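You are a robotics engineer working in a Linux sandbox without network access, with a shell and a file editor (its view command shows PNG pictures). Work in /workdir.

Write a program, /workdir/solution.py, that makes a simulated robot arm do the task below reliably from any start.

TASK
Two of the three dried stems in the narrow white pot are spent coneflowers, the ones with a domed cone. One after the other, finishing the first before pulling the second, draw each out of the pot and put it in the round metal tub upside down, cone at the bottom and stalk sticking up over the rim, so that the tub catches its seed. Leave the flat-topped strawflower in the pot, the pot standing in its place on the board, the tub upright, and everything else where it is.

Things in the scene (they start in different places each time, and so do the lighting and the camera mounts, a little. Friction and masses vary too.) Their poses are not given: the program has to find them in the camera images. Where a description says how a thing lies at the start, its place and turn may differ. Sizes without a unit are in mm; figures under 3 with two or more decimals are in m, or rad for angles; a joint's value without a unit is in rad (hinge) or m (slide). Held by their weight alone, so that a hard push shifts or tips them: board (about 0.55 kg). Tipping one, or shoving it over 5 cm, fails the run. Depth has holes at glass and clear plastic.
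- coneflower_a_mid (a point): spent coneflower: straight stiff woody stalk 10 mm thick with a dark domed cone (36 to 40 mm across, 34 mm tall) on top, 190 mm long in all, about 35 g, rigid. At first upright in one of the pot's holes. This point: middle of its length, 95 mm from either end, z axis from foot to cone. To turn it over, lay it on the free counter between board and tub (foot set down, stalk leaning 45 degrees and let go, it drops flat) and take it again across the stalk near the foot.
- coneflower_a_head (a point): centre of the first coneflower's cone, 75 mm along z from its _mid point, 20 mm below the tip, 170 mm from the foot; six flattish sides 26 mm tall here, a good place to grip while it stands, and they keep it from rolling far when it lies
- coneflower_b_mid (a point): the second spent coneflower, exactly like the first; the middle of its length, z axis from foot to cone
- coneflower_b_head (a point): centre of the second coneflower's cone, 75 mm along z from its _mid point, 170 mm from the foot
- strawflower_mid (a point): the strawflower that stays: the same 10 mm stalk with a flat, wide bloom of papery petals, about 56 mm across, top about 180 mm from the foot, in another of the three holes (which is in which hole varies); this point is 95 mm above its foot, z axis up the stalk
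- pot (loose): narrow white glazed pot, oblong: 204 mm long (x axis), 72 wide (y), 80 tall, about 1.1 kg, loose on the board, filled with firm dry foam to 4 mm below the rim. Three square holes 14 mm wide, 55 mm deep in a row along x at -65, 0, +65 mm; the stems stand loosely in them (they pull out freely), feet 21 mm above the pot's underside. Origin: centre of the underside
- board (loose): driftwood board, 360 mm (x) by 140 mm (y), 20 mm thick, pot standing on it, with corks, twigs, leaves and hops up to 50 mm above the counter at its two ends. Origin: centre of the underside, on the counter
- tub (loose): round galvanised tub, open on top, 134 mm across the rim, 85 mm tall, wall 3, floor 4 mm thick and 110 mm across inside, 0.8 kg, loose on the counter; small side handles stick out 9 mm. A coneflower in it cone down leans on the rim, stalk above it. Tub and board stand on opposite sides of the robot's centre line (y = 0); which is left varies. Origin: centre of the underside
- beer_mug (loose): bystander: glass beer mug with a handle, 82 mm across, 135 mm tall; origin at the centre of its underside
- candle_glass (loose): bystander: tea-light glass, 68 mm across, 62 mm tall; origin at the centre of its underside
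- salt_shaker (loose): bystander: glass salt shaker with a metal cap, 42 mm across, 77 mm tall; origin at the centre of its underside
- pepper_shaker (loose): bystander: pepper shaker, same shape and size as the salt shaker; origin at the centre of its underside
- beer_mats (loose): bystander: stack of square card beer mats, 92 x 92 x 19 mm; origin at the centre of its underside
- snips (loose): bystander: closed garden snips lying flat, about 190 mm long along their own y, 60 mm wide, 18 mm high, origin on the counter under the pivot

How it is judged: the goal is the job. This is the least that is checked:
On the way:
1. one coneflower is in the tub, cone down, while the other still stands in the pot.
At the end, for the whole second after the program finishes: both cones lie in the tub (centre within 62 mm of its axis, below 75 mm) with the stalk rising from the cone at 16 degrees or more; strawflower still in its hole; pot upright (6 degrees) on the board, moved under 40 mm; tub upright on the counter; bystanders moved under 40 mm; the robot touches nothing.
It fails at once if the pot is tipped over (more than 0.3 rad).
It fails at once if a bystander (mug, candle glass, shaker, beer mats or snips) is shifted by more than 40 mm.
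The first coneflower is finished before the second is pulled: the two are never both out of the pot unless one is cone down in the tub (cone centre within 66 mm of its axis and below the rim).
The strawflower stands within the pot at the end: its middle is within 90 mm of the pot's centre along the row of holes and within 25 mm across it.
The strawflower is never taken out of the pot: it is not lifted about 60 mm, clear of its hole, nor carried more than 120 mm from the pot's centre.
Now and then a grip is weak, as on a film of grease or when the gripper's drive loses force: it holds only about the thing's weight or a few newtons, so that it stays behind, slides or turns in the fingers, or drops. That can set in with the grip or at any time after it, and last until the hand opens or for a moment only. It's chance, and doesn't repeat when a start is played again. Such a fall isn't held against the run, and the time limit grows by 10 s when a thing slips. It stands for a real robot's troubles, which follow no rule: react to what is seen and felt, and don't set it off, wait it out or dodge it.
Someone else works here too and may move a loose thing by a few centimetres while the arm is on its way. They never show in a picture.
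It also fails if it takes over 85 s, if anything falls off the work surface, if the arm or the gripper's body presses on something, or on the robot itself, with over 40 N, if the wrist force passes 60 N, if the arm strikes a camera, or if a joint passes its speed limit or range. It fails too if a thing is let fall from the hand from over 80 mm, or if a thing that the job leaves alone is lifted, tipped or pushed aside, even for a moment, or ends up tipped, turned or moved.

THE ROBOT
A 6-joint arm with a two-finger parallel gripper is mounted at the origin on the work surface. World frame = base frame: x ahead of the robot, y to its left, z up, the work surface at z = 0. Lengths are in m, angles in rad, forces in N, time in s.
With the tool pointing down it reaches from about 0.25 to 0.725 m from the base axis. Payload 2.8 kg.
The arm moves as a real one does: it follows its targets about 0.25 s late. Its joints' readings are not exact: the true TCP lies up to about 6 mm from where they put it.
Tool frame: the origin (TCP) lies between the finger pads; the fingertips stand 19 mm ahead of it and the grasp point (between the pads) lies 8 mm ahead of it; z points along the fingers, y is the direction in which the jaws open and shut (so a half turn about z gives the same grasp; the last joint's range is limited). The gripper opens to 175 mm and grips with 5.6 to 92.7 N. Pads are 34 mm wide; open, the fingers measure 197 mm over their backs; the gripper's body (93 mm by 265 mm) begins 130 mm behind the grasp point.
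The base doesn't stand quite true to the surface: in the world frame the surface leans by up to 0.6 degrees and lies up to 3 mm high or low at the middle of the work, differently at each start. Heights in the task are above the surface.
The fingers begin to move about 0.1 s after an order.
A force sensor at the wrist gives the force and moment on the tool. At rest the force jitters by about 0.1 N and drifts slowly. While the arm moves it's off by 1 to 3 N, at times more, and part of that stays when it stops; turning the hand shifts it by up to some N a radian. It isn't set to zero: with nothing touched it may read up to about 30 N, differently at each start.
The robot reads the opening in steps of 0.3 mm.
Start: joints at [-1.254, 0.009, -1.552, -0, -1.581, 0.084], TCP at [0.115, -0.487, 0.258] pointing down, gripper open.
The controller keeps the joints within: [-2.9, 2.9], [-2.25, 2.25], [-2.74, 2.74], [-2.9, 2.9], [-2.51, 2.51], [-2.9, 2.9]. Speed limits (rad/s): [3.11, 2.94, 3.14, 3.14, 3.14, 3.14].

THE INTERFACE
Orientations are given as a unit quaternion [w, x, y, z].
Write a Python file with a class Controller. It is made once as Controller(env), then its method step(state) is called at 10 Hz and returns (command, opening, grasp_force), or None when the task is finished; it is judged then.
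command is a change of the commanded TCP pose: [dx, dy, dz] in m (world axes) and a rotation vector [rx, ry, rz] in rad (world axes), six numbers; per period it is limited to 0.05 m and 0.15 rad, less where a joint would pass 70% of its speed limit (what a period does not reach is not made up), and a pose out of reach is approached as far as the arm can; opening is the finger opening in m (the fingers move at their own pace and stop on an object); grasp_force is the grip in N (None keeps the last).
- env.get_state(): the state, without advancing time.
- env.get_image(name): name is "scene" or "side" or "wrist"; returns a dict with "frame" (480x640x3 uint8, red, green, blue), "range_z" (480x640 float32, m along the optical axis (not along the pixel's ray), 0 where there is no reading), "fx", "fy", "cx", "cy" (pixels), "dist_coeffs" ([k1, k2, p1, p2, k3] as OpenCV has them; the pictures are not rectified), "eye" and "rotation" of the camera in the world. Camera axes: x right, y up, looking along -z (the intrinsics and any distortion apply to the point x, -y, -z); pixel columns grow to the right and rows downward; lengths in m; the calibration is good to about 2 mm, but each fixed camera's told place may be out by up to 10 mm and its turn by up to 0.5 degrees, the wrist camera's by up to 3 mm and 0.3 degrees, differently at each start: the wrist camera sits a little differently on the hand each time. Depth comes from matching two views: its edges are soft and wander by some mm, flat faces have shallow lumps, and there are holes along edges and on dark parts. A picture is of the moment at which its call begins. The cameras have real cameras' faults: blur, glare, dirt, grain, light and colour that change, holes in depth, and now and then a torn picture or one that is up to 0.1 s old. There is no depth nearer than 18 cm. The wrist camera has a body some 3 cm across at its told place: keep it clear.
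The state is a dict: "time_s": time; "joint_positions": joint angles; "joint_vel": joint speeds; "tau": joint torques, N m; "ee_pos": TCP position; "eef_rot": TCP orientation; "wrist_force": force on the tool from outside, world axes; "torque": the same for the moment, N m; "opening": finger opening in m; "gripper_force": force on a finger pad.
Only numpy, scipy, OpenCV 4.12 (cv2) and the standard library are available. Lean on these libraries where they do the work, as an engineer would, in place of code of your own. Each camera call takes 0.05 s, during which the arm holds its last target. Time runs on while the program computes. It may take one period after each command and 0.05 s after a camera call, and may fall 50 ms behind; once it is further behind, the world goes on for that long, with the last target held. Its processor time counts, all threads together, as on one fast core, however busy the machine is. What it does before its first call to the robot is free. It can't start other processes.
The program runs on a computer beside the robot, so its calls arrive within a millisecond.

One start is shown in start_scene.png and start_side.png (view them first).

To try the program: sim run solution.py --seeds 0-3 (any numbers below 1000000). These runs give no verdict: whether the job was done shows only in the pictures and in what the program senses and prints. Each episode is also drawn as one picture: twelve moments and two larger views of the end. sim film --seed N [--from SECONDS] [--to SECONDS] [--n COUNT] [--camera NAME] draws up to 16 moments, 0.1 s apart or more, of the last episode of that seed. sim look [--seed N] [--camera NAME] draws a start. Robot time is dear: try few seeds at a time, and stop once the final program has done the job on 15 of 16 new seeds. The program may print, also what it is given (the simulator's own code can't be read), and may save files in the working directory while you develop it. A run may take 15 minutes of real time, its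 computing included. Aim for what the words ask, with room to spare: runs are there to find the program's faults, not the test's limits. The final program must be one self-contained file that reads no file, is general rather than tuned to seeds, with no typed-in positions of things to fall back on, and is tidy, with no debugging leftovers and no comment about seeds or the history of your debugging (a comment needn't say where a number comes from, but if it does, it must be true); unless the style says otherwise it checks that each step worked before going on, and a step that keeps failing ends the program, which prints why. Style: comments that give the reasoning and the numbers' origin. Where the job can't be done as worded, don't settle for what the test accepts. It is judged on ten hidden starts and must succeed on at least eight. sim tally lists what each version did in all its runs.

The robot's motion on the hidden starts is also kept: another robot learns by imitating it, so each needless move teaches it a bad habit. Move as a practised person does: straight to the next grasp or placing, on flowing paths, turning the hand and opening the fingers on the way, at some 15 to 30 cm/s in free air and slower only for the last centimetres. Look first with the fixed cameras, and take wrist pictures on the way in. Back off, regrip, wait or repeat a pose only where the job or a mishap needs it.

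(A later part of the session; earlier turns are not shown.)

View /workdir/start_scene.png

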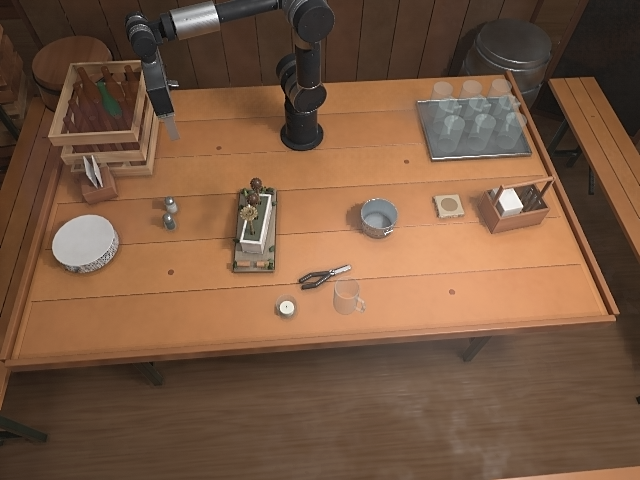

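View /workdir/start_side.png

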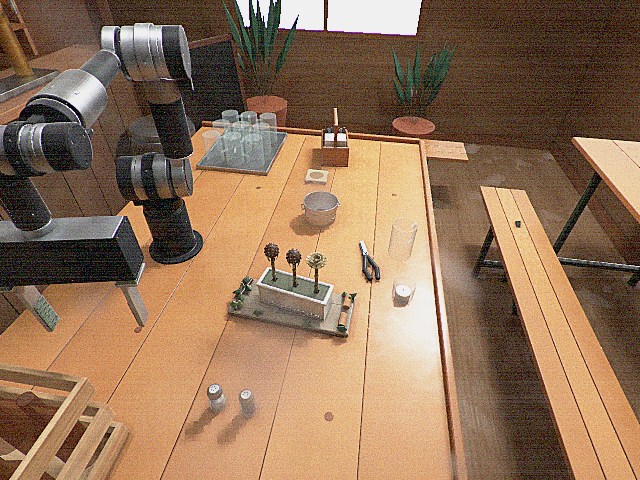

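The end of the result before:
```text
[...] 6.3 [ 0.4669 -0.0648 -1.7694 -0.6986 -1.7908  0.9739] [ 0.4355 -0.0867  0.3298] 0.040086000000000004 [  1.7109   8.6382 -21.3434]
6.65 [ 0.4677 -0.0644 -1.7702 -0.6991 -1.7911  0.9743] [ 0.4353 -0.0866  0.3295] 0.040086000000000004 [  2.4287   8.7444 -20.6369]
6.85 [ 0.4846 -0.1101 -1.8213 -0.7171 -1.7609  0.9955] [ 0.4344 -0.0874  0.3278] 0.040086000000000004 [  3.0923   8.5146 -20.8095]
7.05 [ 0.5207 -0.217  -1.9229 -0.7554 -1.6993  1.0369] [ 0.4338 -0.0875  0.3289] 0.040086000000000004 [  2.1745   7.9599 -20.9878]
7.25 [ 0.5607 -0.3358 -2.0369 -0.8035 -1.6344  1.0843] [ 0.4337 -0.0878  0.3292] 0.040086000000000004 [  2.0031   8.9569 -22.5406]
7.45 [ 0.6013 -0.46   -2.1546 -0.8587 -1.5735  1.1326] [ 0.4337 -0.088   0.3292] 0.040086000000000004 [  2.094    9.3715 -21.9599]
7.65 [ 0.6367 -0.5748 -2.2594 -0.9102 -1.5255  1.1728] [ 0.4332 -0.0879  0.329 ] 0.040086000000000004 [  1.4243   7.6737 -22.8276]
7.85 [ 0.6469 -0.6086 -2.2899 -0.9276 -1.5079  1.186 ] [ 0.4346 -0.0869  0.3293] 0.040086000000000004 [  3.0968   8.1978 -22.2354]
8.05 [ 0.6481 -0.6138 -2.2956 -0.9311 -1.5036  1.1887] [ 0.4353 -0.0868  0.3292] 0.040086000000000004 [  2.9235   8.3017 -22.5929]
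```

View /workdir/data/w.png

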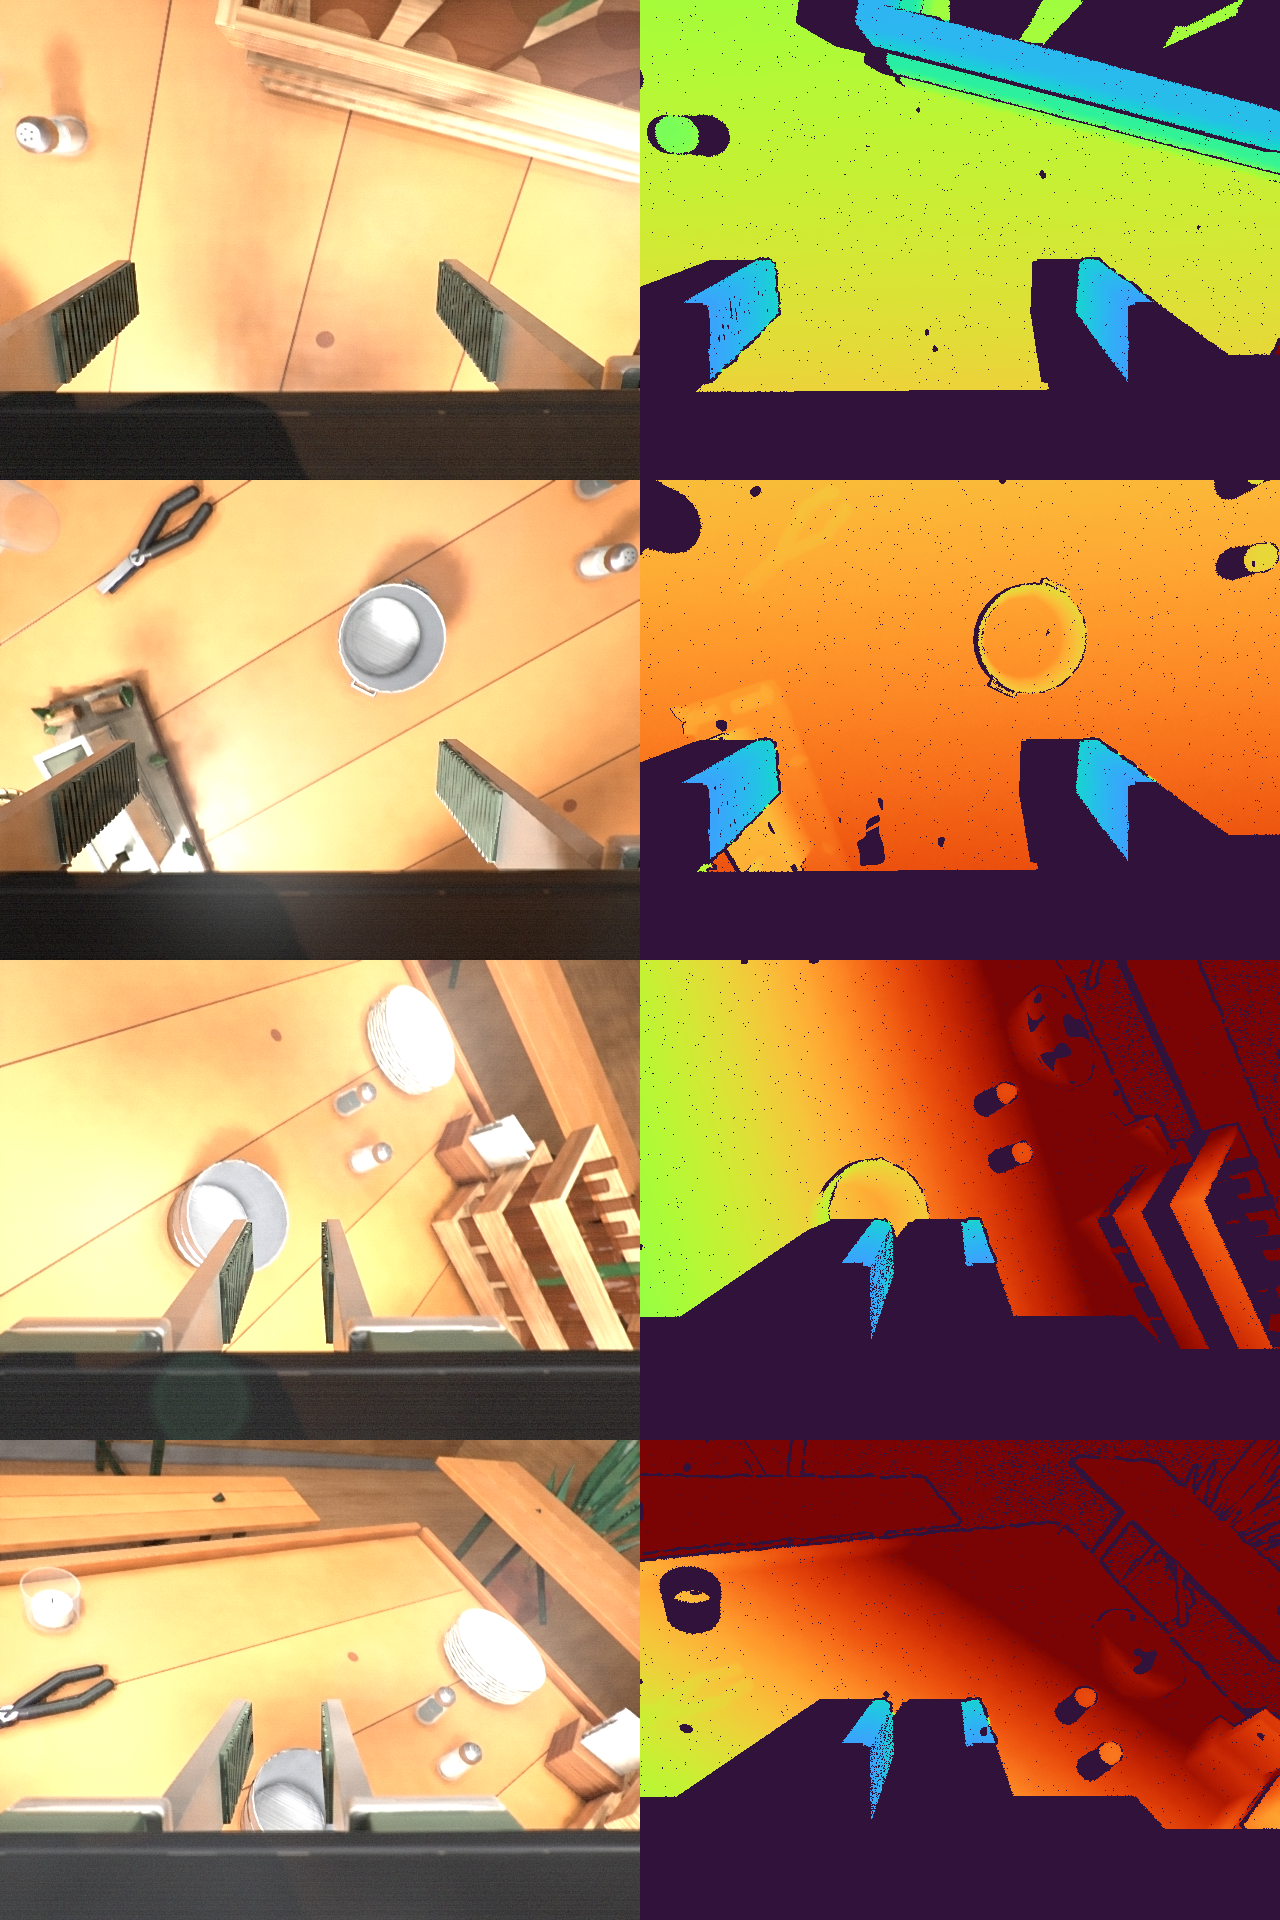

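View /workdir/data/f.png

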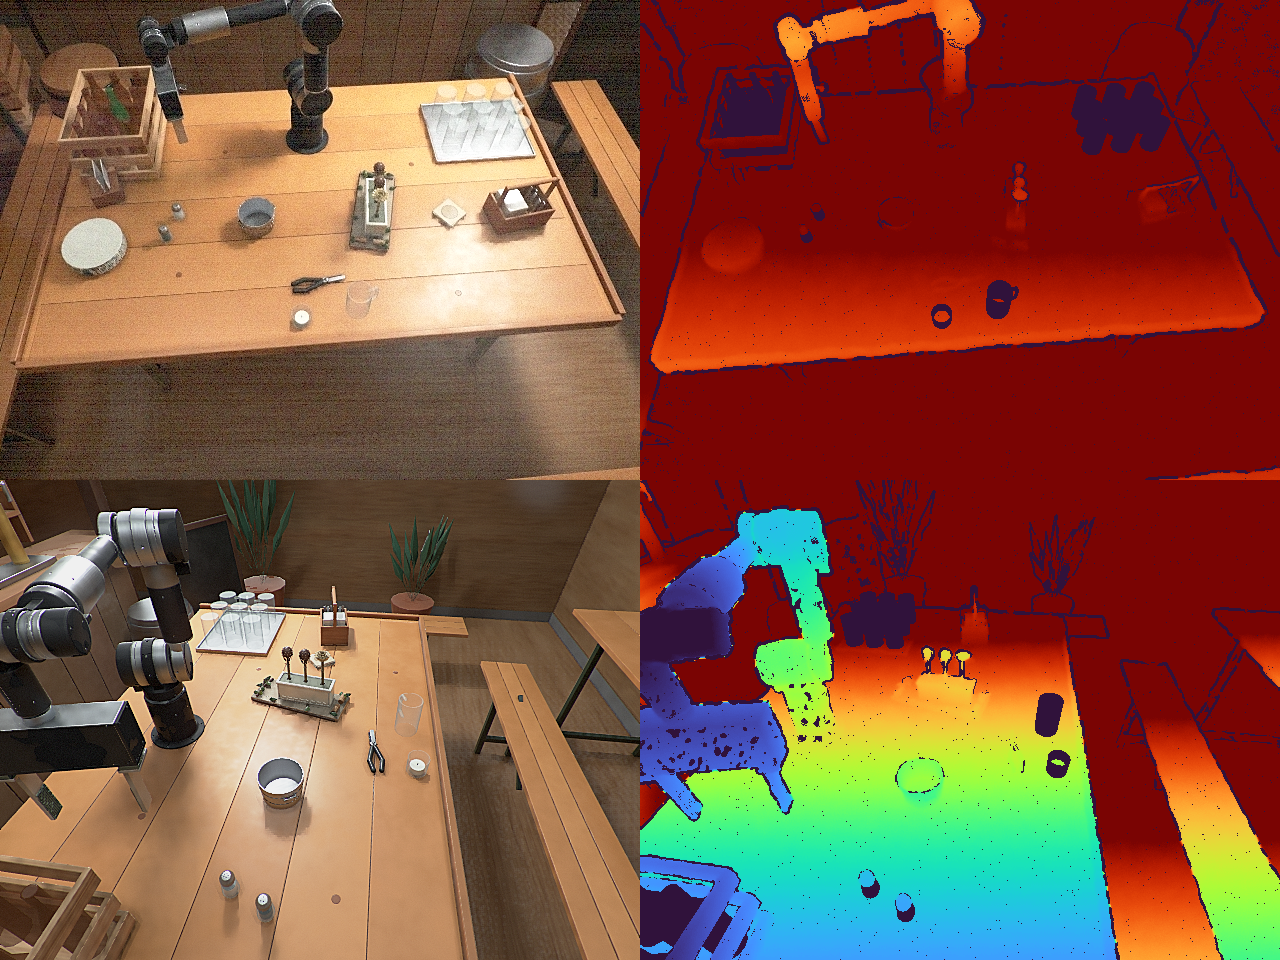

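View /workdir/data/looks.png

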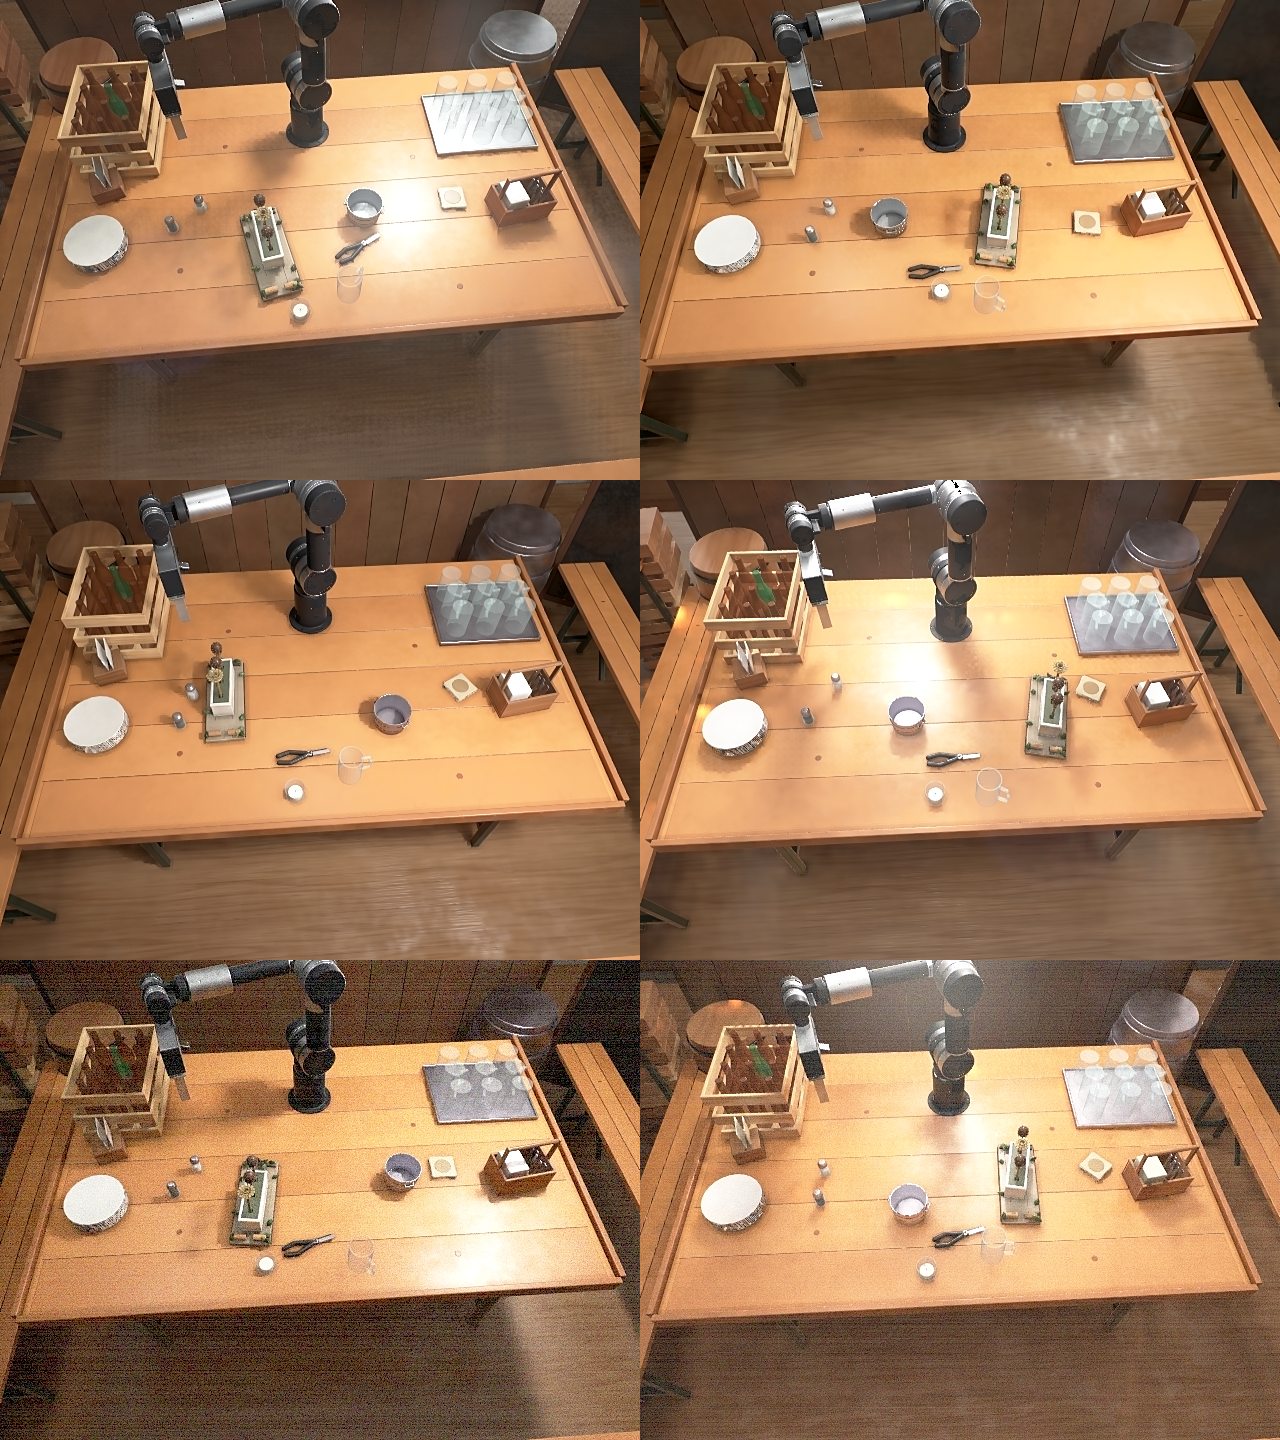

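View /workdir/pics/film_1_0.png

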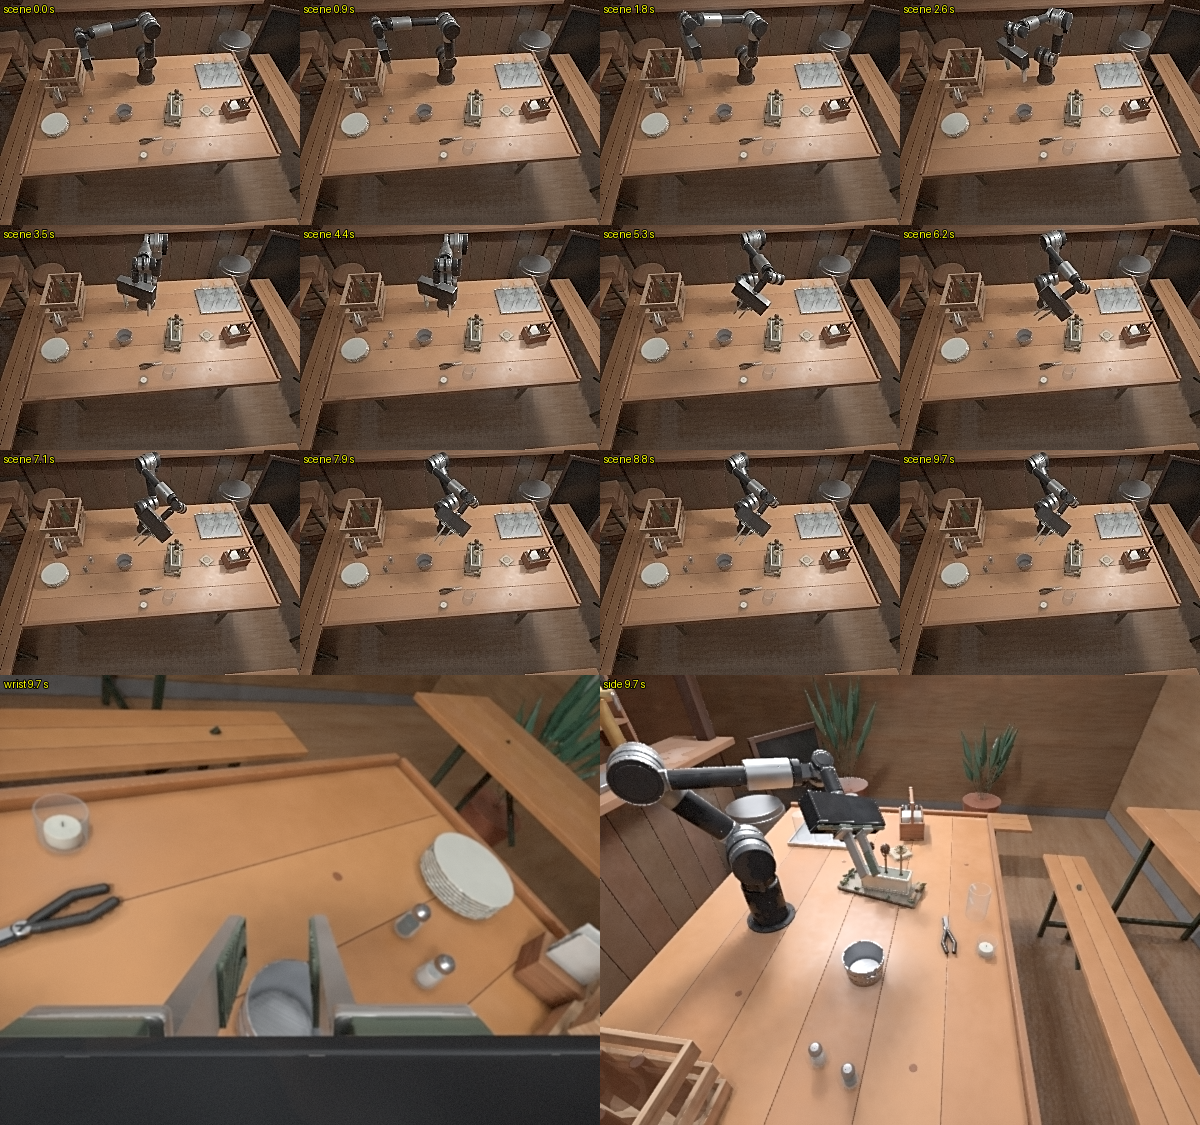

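```bash
cd /workdir; cat > dev/kin.py <<'E'
import pickle,numpy as np
np.set_printoptions(precision=4,suppress=True,linewidth=160)
from scipy.spatial.transform import Rotation as R
from scipy.optimize import least_squares
log,ims=pickle.load(open('data/probe.pkl','rb'))
Q=np.array([s['joint_positions'] for s,c in log]);P=np.array([s['ee_pos'] for s,c in log]);O=R.from_quat([s['eef_rot'] for s,c in log],scalar_first=True)
import itertools
best=[]
for sg in itertools.product([1,-1],repeat=5):
    ax=np.array([[0,0,1],[0,sg[0],0],[0,sg[1],0],[0,0,sg[2]],[0,sg[3],0],[0,0,sg[4]]])
    r=R.identity(len(Q))
    for i in range(6): r=r*R.from_rotvec(Q[:,i:i+1]*ax[i])
    d=r.inv()*O; m=d.mean(); best.append(((d*m.inv()).magnitude().max(),sg,m.as_rotvec()))
best.sort(key=lambda x:x[0]);print(best[:3])
sg=best[0][1]
ax=np.array([[0,0,1],[0,sg[0],0],[0,sg[1],0],[0,0,sg[2]],[0,sg[3],0],[0,0,sg[4]]])
def fk(x):
    L=[[0,0,x[0]],[x[1],x[2],x[3]],[x[4],0,x[5]],[0,x[6],0],[x[7],0,x[8]],[0,0,0]]
    r=R.identity(len(Q));p=0
    for i in range(6):
        r=r*R.from_rotvec(Q[:,i:i+1]*ax[i]); p=p+r.apply(L[i])
    return p
s=least_squares(lambda x:(fk(x)-P).ravel(),np.zeros(9));print(s.x,np.abs(s.fun).max(),s.fun.std())
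E
python3 dev/kin.py
cat > dev/cap.py <<'E'
import numpy as np, pickle, time
class Controller:
    def __init__(s, env): s.env=env
    def step(s, st):
        d=[(n,s.env.get_image(n)) for n in ("scene","side","scene","side")]
        f='/workdir/data/cap_%.4f.pkl'%d[0][1]['eye'][0]; print(f)
        pickle.dump(d,open(f,'wb'))
E
sim run dev/cap.py --seeds 0-11 | grep -E "seed .*ran|cap_"
```

```text
[(np.float64(5.286259932869736e-16), (1, -1, 1, -1, 1), array([-0.    ,  0.    ,  3.1416])), (np.float64(0.4682523078895991), (-1, 1, -1, -1, -1), array([-3.0579, -0.0689, -0.4428])), (np.float64(0.5151425780137263), (1, -1, 1, 1, -1), array([ 2.918 ,  0.    , -0.5449]))]
[ 0.289  -0.      0.0087  0.3514 -0.      0.4953 -0.0504  0.      0.3879] 3.0389912808459485e-10 9.913393500548802e-11
seed 0: ran (1.5 s)
    /workdir/data/cap_1.4669.pkl
seed 1: ran (1.5 s)
    /workdir/data/cap_1.4652.pkl
seed 2: ran (1.5 s)
    /workdir/data/cap_1.4351.pkl
seed 3: ran (1.5 s)
    /workdir/data/cap_1.4409.pkl
seed 4: ran (1.5 s)
    /workdir/data/cap_1.4882.pkl
seed 5: ran (1.5 s)
    /workdir/data/cap_1.4810.pkl
seed 6: ran (1.5 s)
    /workdir/data/cap_1.4806.pkl
seed 7: ran (1.5 s)
    /workdir/data/cap_1.4336.pkl
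seed 8: ran (1.5 s)
    /workdir/data/cap_1.4736.pkl
seed 9: ran (1.5 s)
    /workdir/data/cap_1.4457.pkl
seed 10: ran (1.5 s)
    /workdir/data/cap_1.4877.pkl
seed 11: ran (1.5 s)
    /workdir/data/cap_1.4418.pkl
```

```bash
cd /workdir; i=0; for n in 1.4669 1.4652 1.4351 1.4409 1.4882 1.4810 1.4806 1.4336 1.4736 1.4457 1.4877 1.4418; do mv data/cap_$n.pkl data/c$i.pkl; i=$((i+1)); done
cat > dev/util.py <<'E'
import pickle,numpy as np,cv2
from scipy.spatial.transform import Rotation as R
np.set_printoptions(precision=4,suppress=True,linewidth=170)
def rot(q): return R.from_quat(q,scalar_first=True).as_matrix()
def cloud(im):
    K=np.array([[im['fx'],0,im['cx']],[0,im['fy'],im['cy']],[0,0,1]])
    u,v=np.meshgrid(np.arange(640.),np.arange(480.))
    n=cv2.undistortPoints(np.stack([u,v],-1).reshape(-1,1,2),K,np.array(im['dist_coeffs'])).reshape(480,640,2)
    z=im['range_z'];P=np.stack([n[...,0]*z,-n[...,1]*z,-z],-1)
    return P@rot(im['rotation']).T+im['eye'],z>0
def plot(P,C,a,b,ra,rb,sc,order=None):
    W=int((ra[1]-ra[0])*sc);H=int((rb[1]-rb[0])*sc);o=np.full((H,W,3),255,'u1')
    u=((P[:,a]-ra[0])*sc).astype(int);v=((rb[1]-P[:,b])*sc).astype(int)
    k=np.nonzero((u>=0)&(u<W-1)&(v>=0)&(v<H-1))[0]
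    if order is not None:k=k[np.argsort(order[k])]
    for du in(0,1):
        for dv in(0,1):o[v[k]+dv,u[k]+du]=C[k]
    return o
def turbo(x): return cv2.applyColorMap(np.clip(x*255,0,255).astype('u1').reshape(-1,1),cv2.COLORMAP_TURBO).reshape(*np.shape(x),3)
E
cat > dev/v2.py <<'E'
from util import *
rows=[];r2=[]
for i in range(12):
    d=pickle.load(open(f'data/c{i}.pkl','rb'))
    P=np.vstack([(lambda p,m:p[m])(*cloud(im)) for n,im in d[:2]])
    P=P[P[:,2]<.3]
    o=plot(P,turbo(P[:,2]/.25+.05),1,0,(-.7,.7),(0,.95),450,P[:,2]);rows.append(o)
    H=P[(P[:,2]>.19)&(P[:,0]>.3)&(P[:,0]<.7)&(abs(P[:,1])<.45)];c=H.mean(0);print(i,c)
    s=[]
    for n,im in d[:2]:
        p,m=cloud(im);k=m&(abs(p[...,1]-c[1])<.08)
        s.append(plot(p[k],im['frame'][k][:,::-1],0,2,(c[0]-.13,c[0]+.13),(0,.26),1200))
    r2.append(np.hstack(s))
cv2.imwrite('data/a.png',np.vstack([np.hstack(rows[i:i+3]) for i in range(0,12,3)]))
cv2.imwrite('data/b.png',np.vstack([np.hstack(r2[i:i+3]) for i in range(0,12,3)]))
E
python3 dev/v2.py
```

View /workdir/data/a.png

View /workdir/data/b.png

```text
0 [0.4326 0.2214 0.2242]
1 [ 0.5612 -0.1855  0.2112]
2 [0.4765 0.1797 0.219 ]
3 [ 0.4018 -0.35    0.2089]
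4 [0.4785 0.3408 0.2214]
5 [ 0.5557 -0.2402  0.2199]
6 [0.439  0.2344 0.2172]
7 [ 0.6106 -0.2224  0.2198]
8 [0.4685 0.2599 0.2102]
9 [ 0.5432 -0.2103  0.2136]
10 [0.5706 0.2412 0.2206]
11 [0.4678 0.163  0.2155]
```

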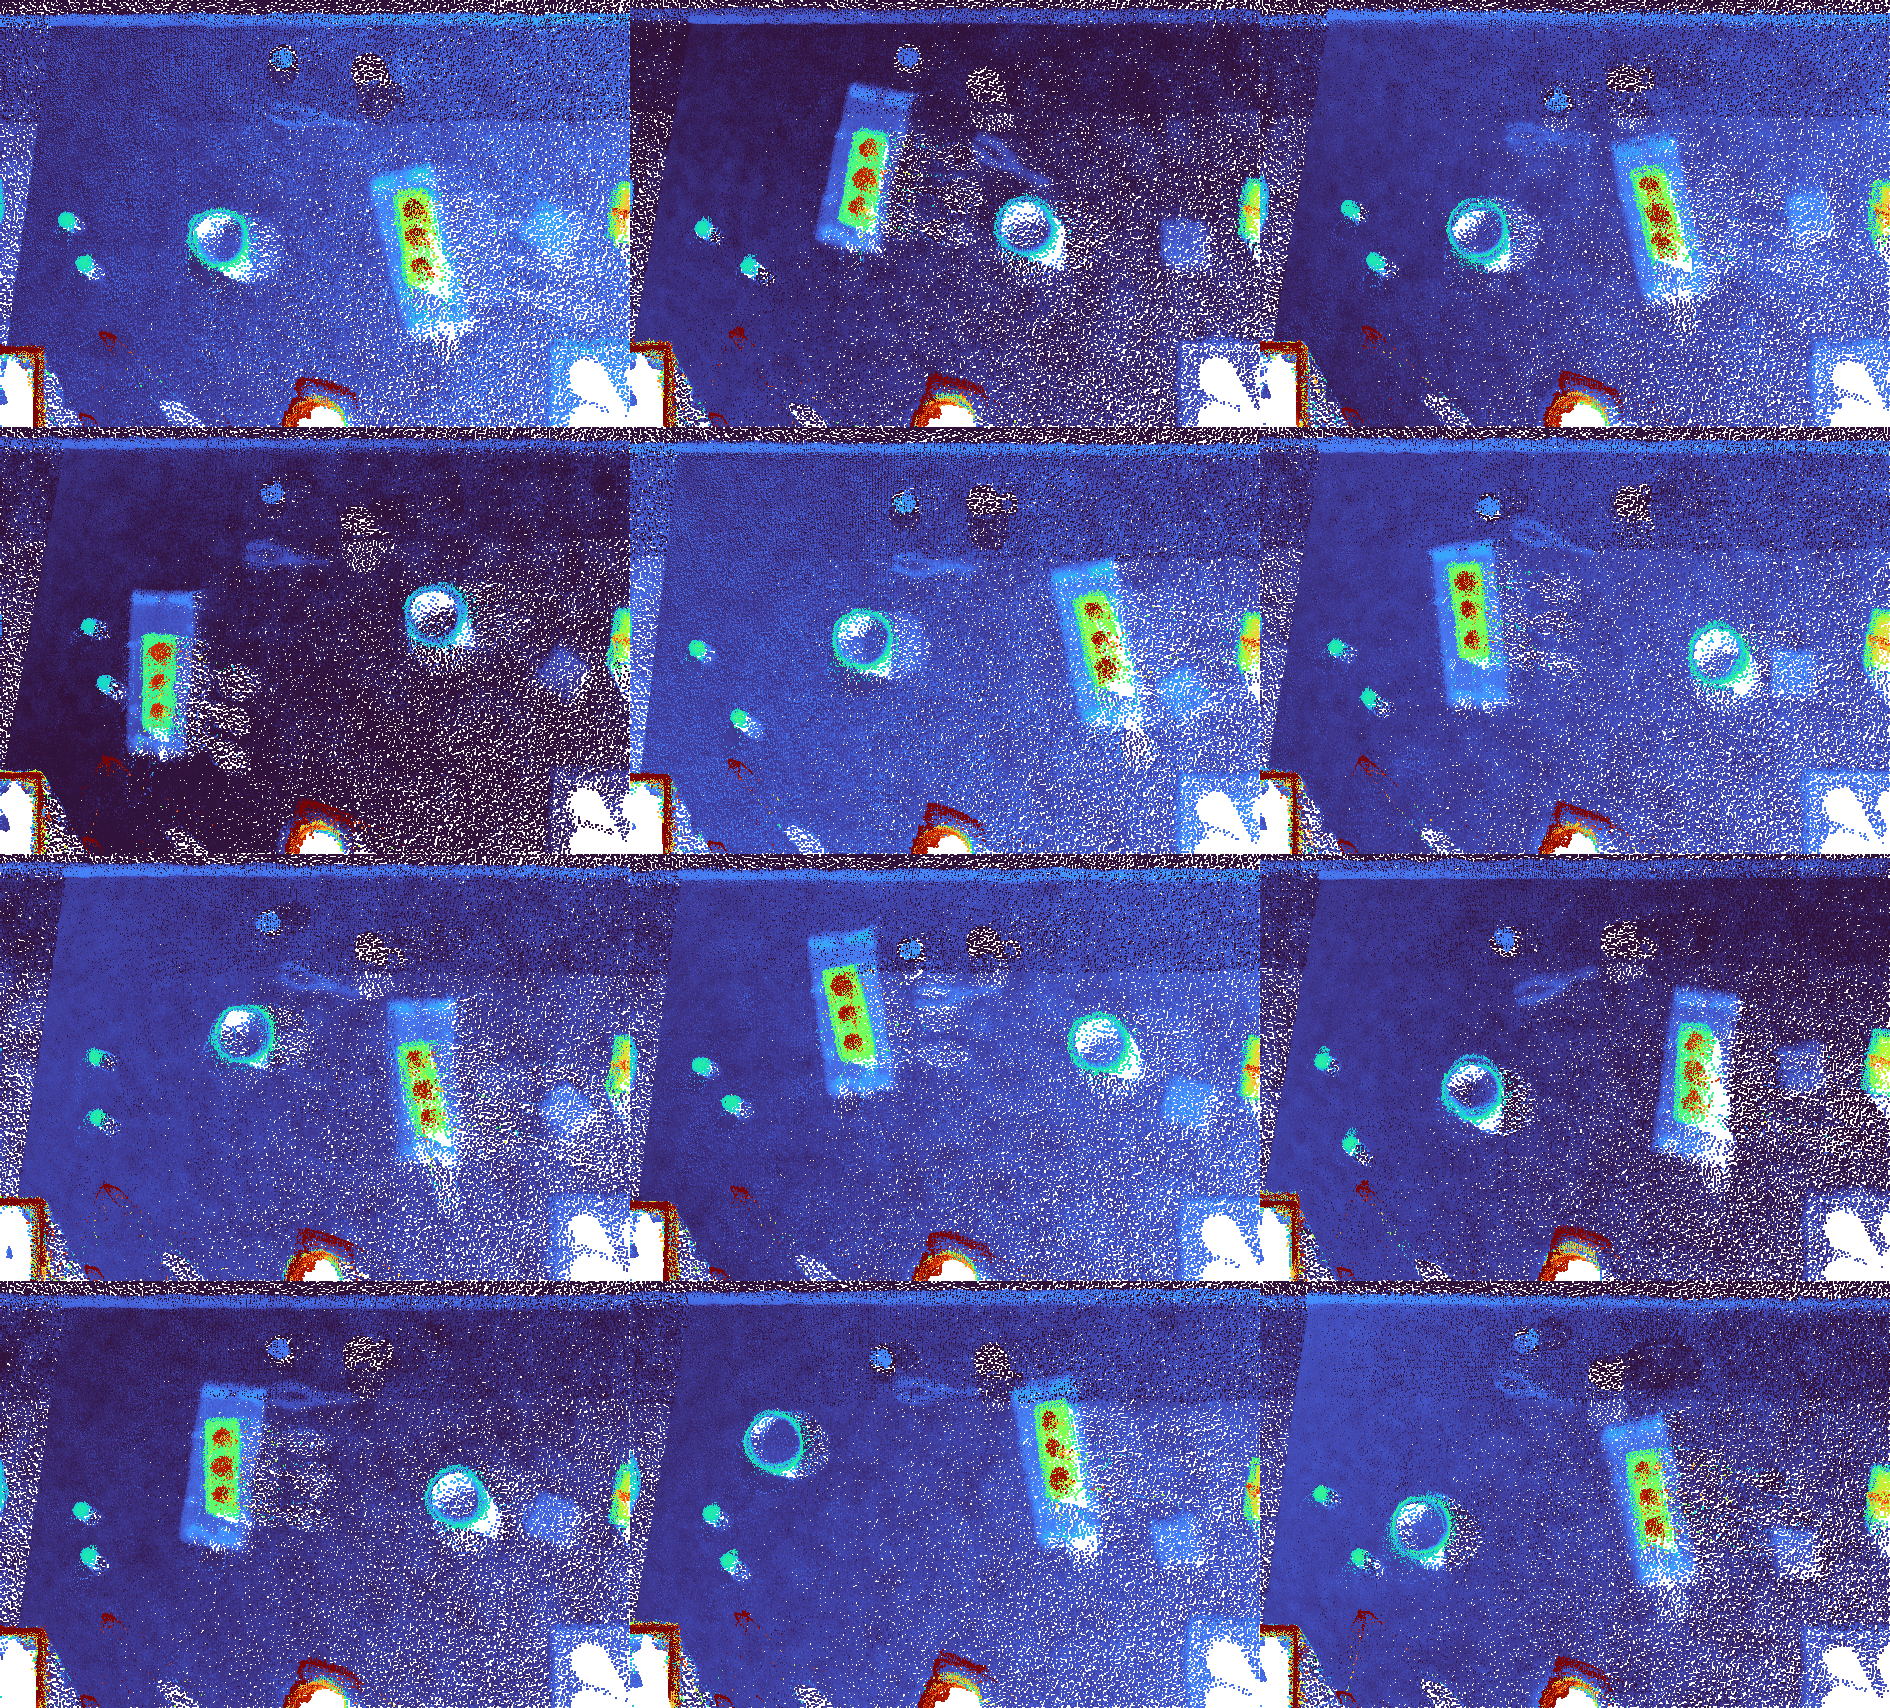

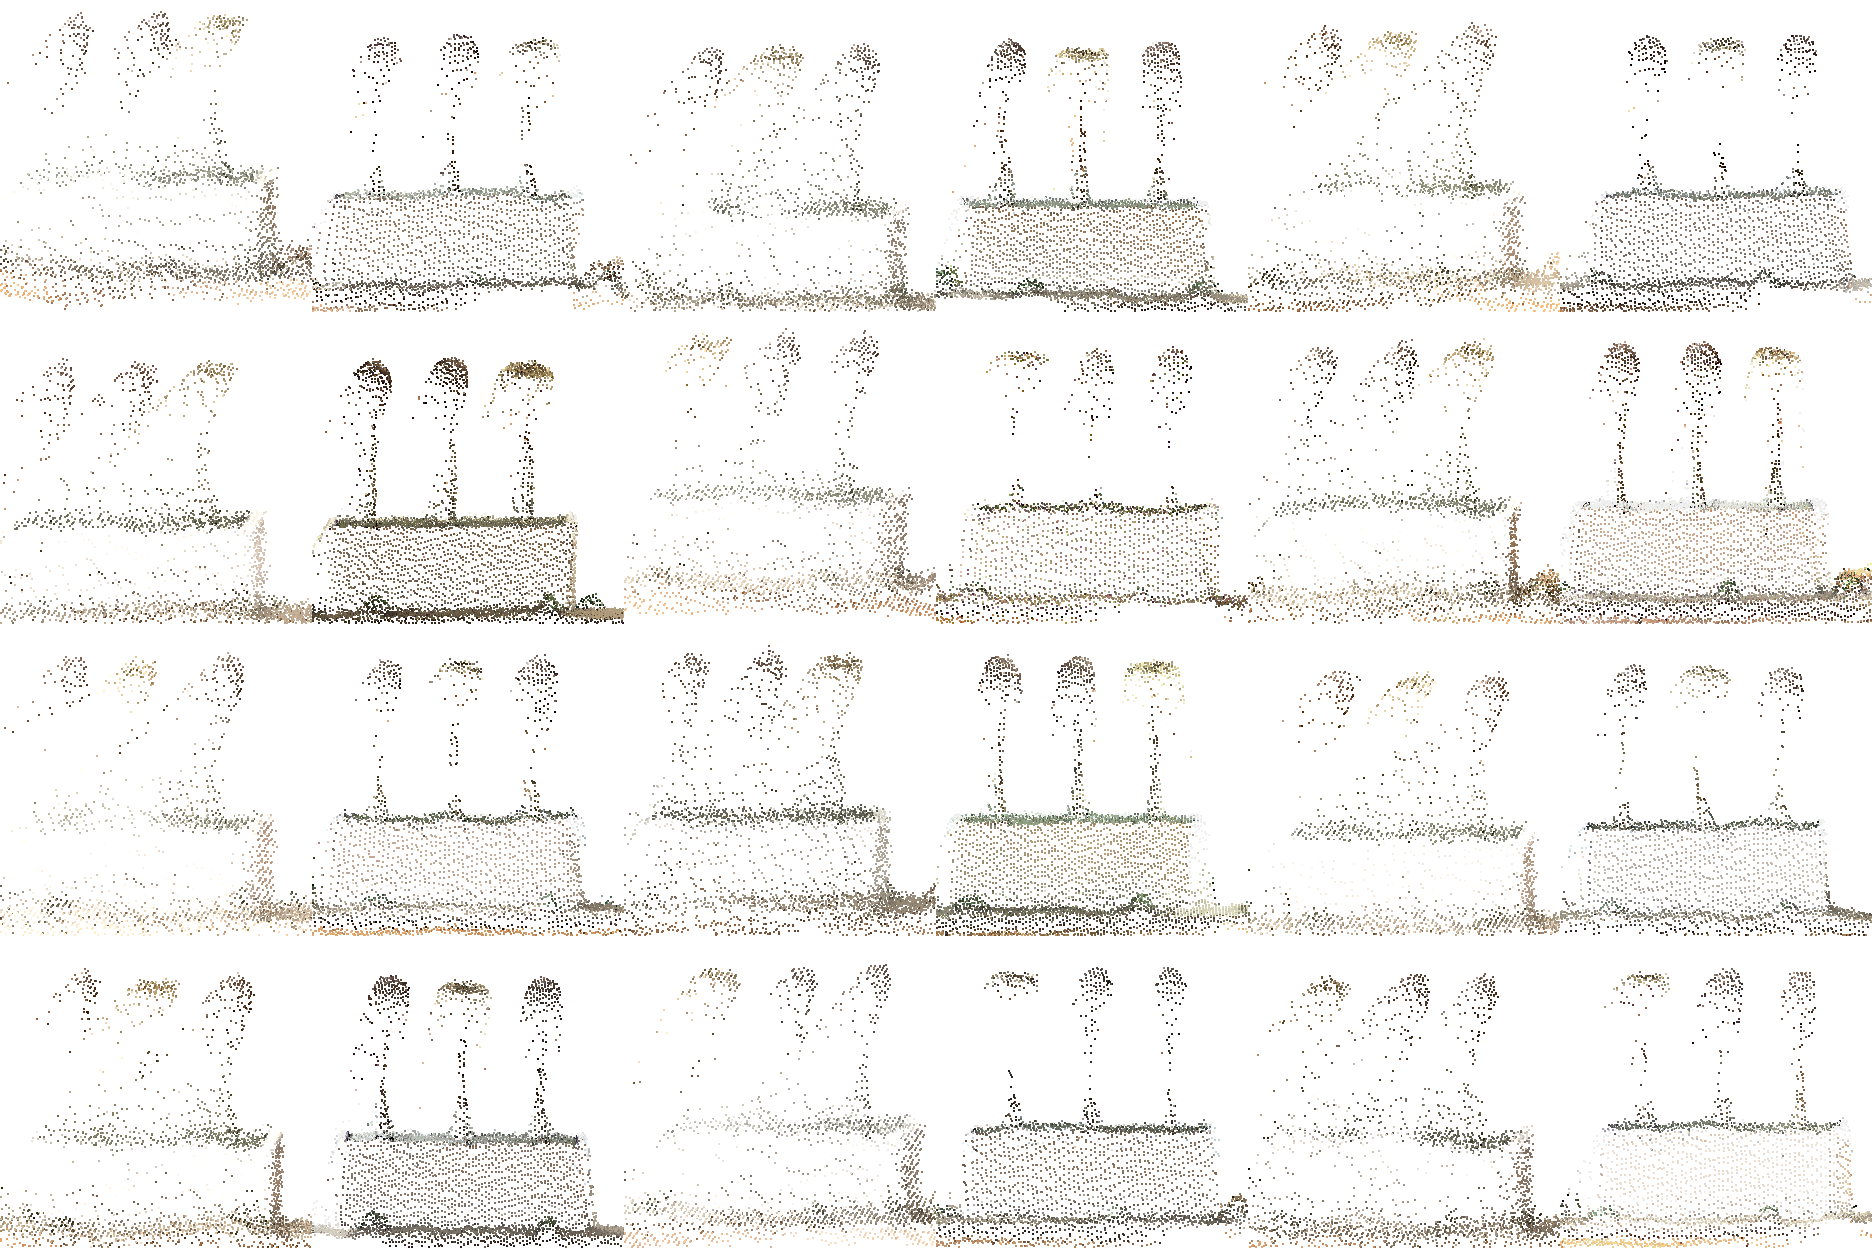

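```bash
cd /workdir; cat > dev/v3.py <<'E'
from util import *
log,ims=pickle.load(open('data/probe.pkl','rb'))
ax=np.array([[0,0,1],[0,1,0],[0,-1,0],[0,0,1],[0,-1,0],[0,0,1.]])
L=np.array([[0,0,.289],[0,.0087,.3514],[0,0,.4953],[0,-.0504,0],[0,0,.3879],[0,0,0]])
def frames(q):
    r=np.eye(3);p=np.zeros(3);o=[]
    for i in range(6):
        r=r@R.from_rotvec(q[i]*ax[i]).as_matrix();o.append((r,p));p=p+r@L[i]
    return o
T=[];F=[];U=[];W=[]
for st,d in ims:
    fr=frames(st['joint_positions'])
    for n in('side','scene'):
        p,m=cloud(d[n]);p=p[m];p=p[p[:,2]>.22]
        T.append((p-st['ee_pos'])@rot(st['eef_rot'])); F.append((p-fr[3][1])@fr[3][0]);U.append((p-fr[1][1])@fr[1][0])
    p,m=cloud(d['wrist']);W.append((p[m]-st['ee_pos'])@rot(st['eef_rot']))
def two(T,h,rz,sc):
    c=np.concatenate([np.full(len(t),i/8+.05) for i,t in enumerate(T)]);T=np.vstack(T);k=(abs(T[:,:2])<h).all(1);T=T[k];C=turbo(c[k]);o=[]
    for a in(0,1):
        im=plot(T,C,a,2,(-h,h),rz,sc)
        for g in np.arange(-1,1,.05):
            cv2.line(im,(int((g+h)*sc),0),(int((g+h)*sc),2000),(0,0,0) if abs(g)<1e-6 else (200,200,200));y=int((rz[1]-g)*sc);cv2.line(im,(0,y),(2000,y),(0,0,0) if abs(g)<1e-6 else(200,200,200))
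        o.append(im)
    return np.hstack(o)
cv2.imwrite('data/a.png',np.hstack([two(T,.15,(-.55,.1),1200),two(F,.15,(-.55,.1),1200)]))
cv2.imwrite('data/b.png',np.hstack([two(W[2:],.06,(-.08,.04),5000),two(U,.15,(-.15,.45),1000)]))
E
python3 dev/v3.py
```

View /workdir/data/a.png

View /workdir/data/b.png

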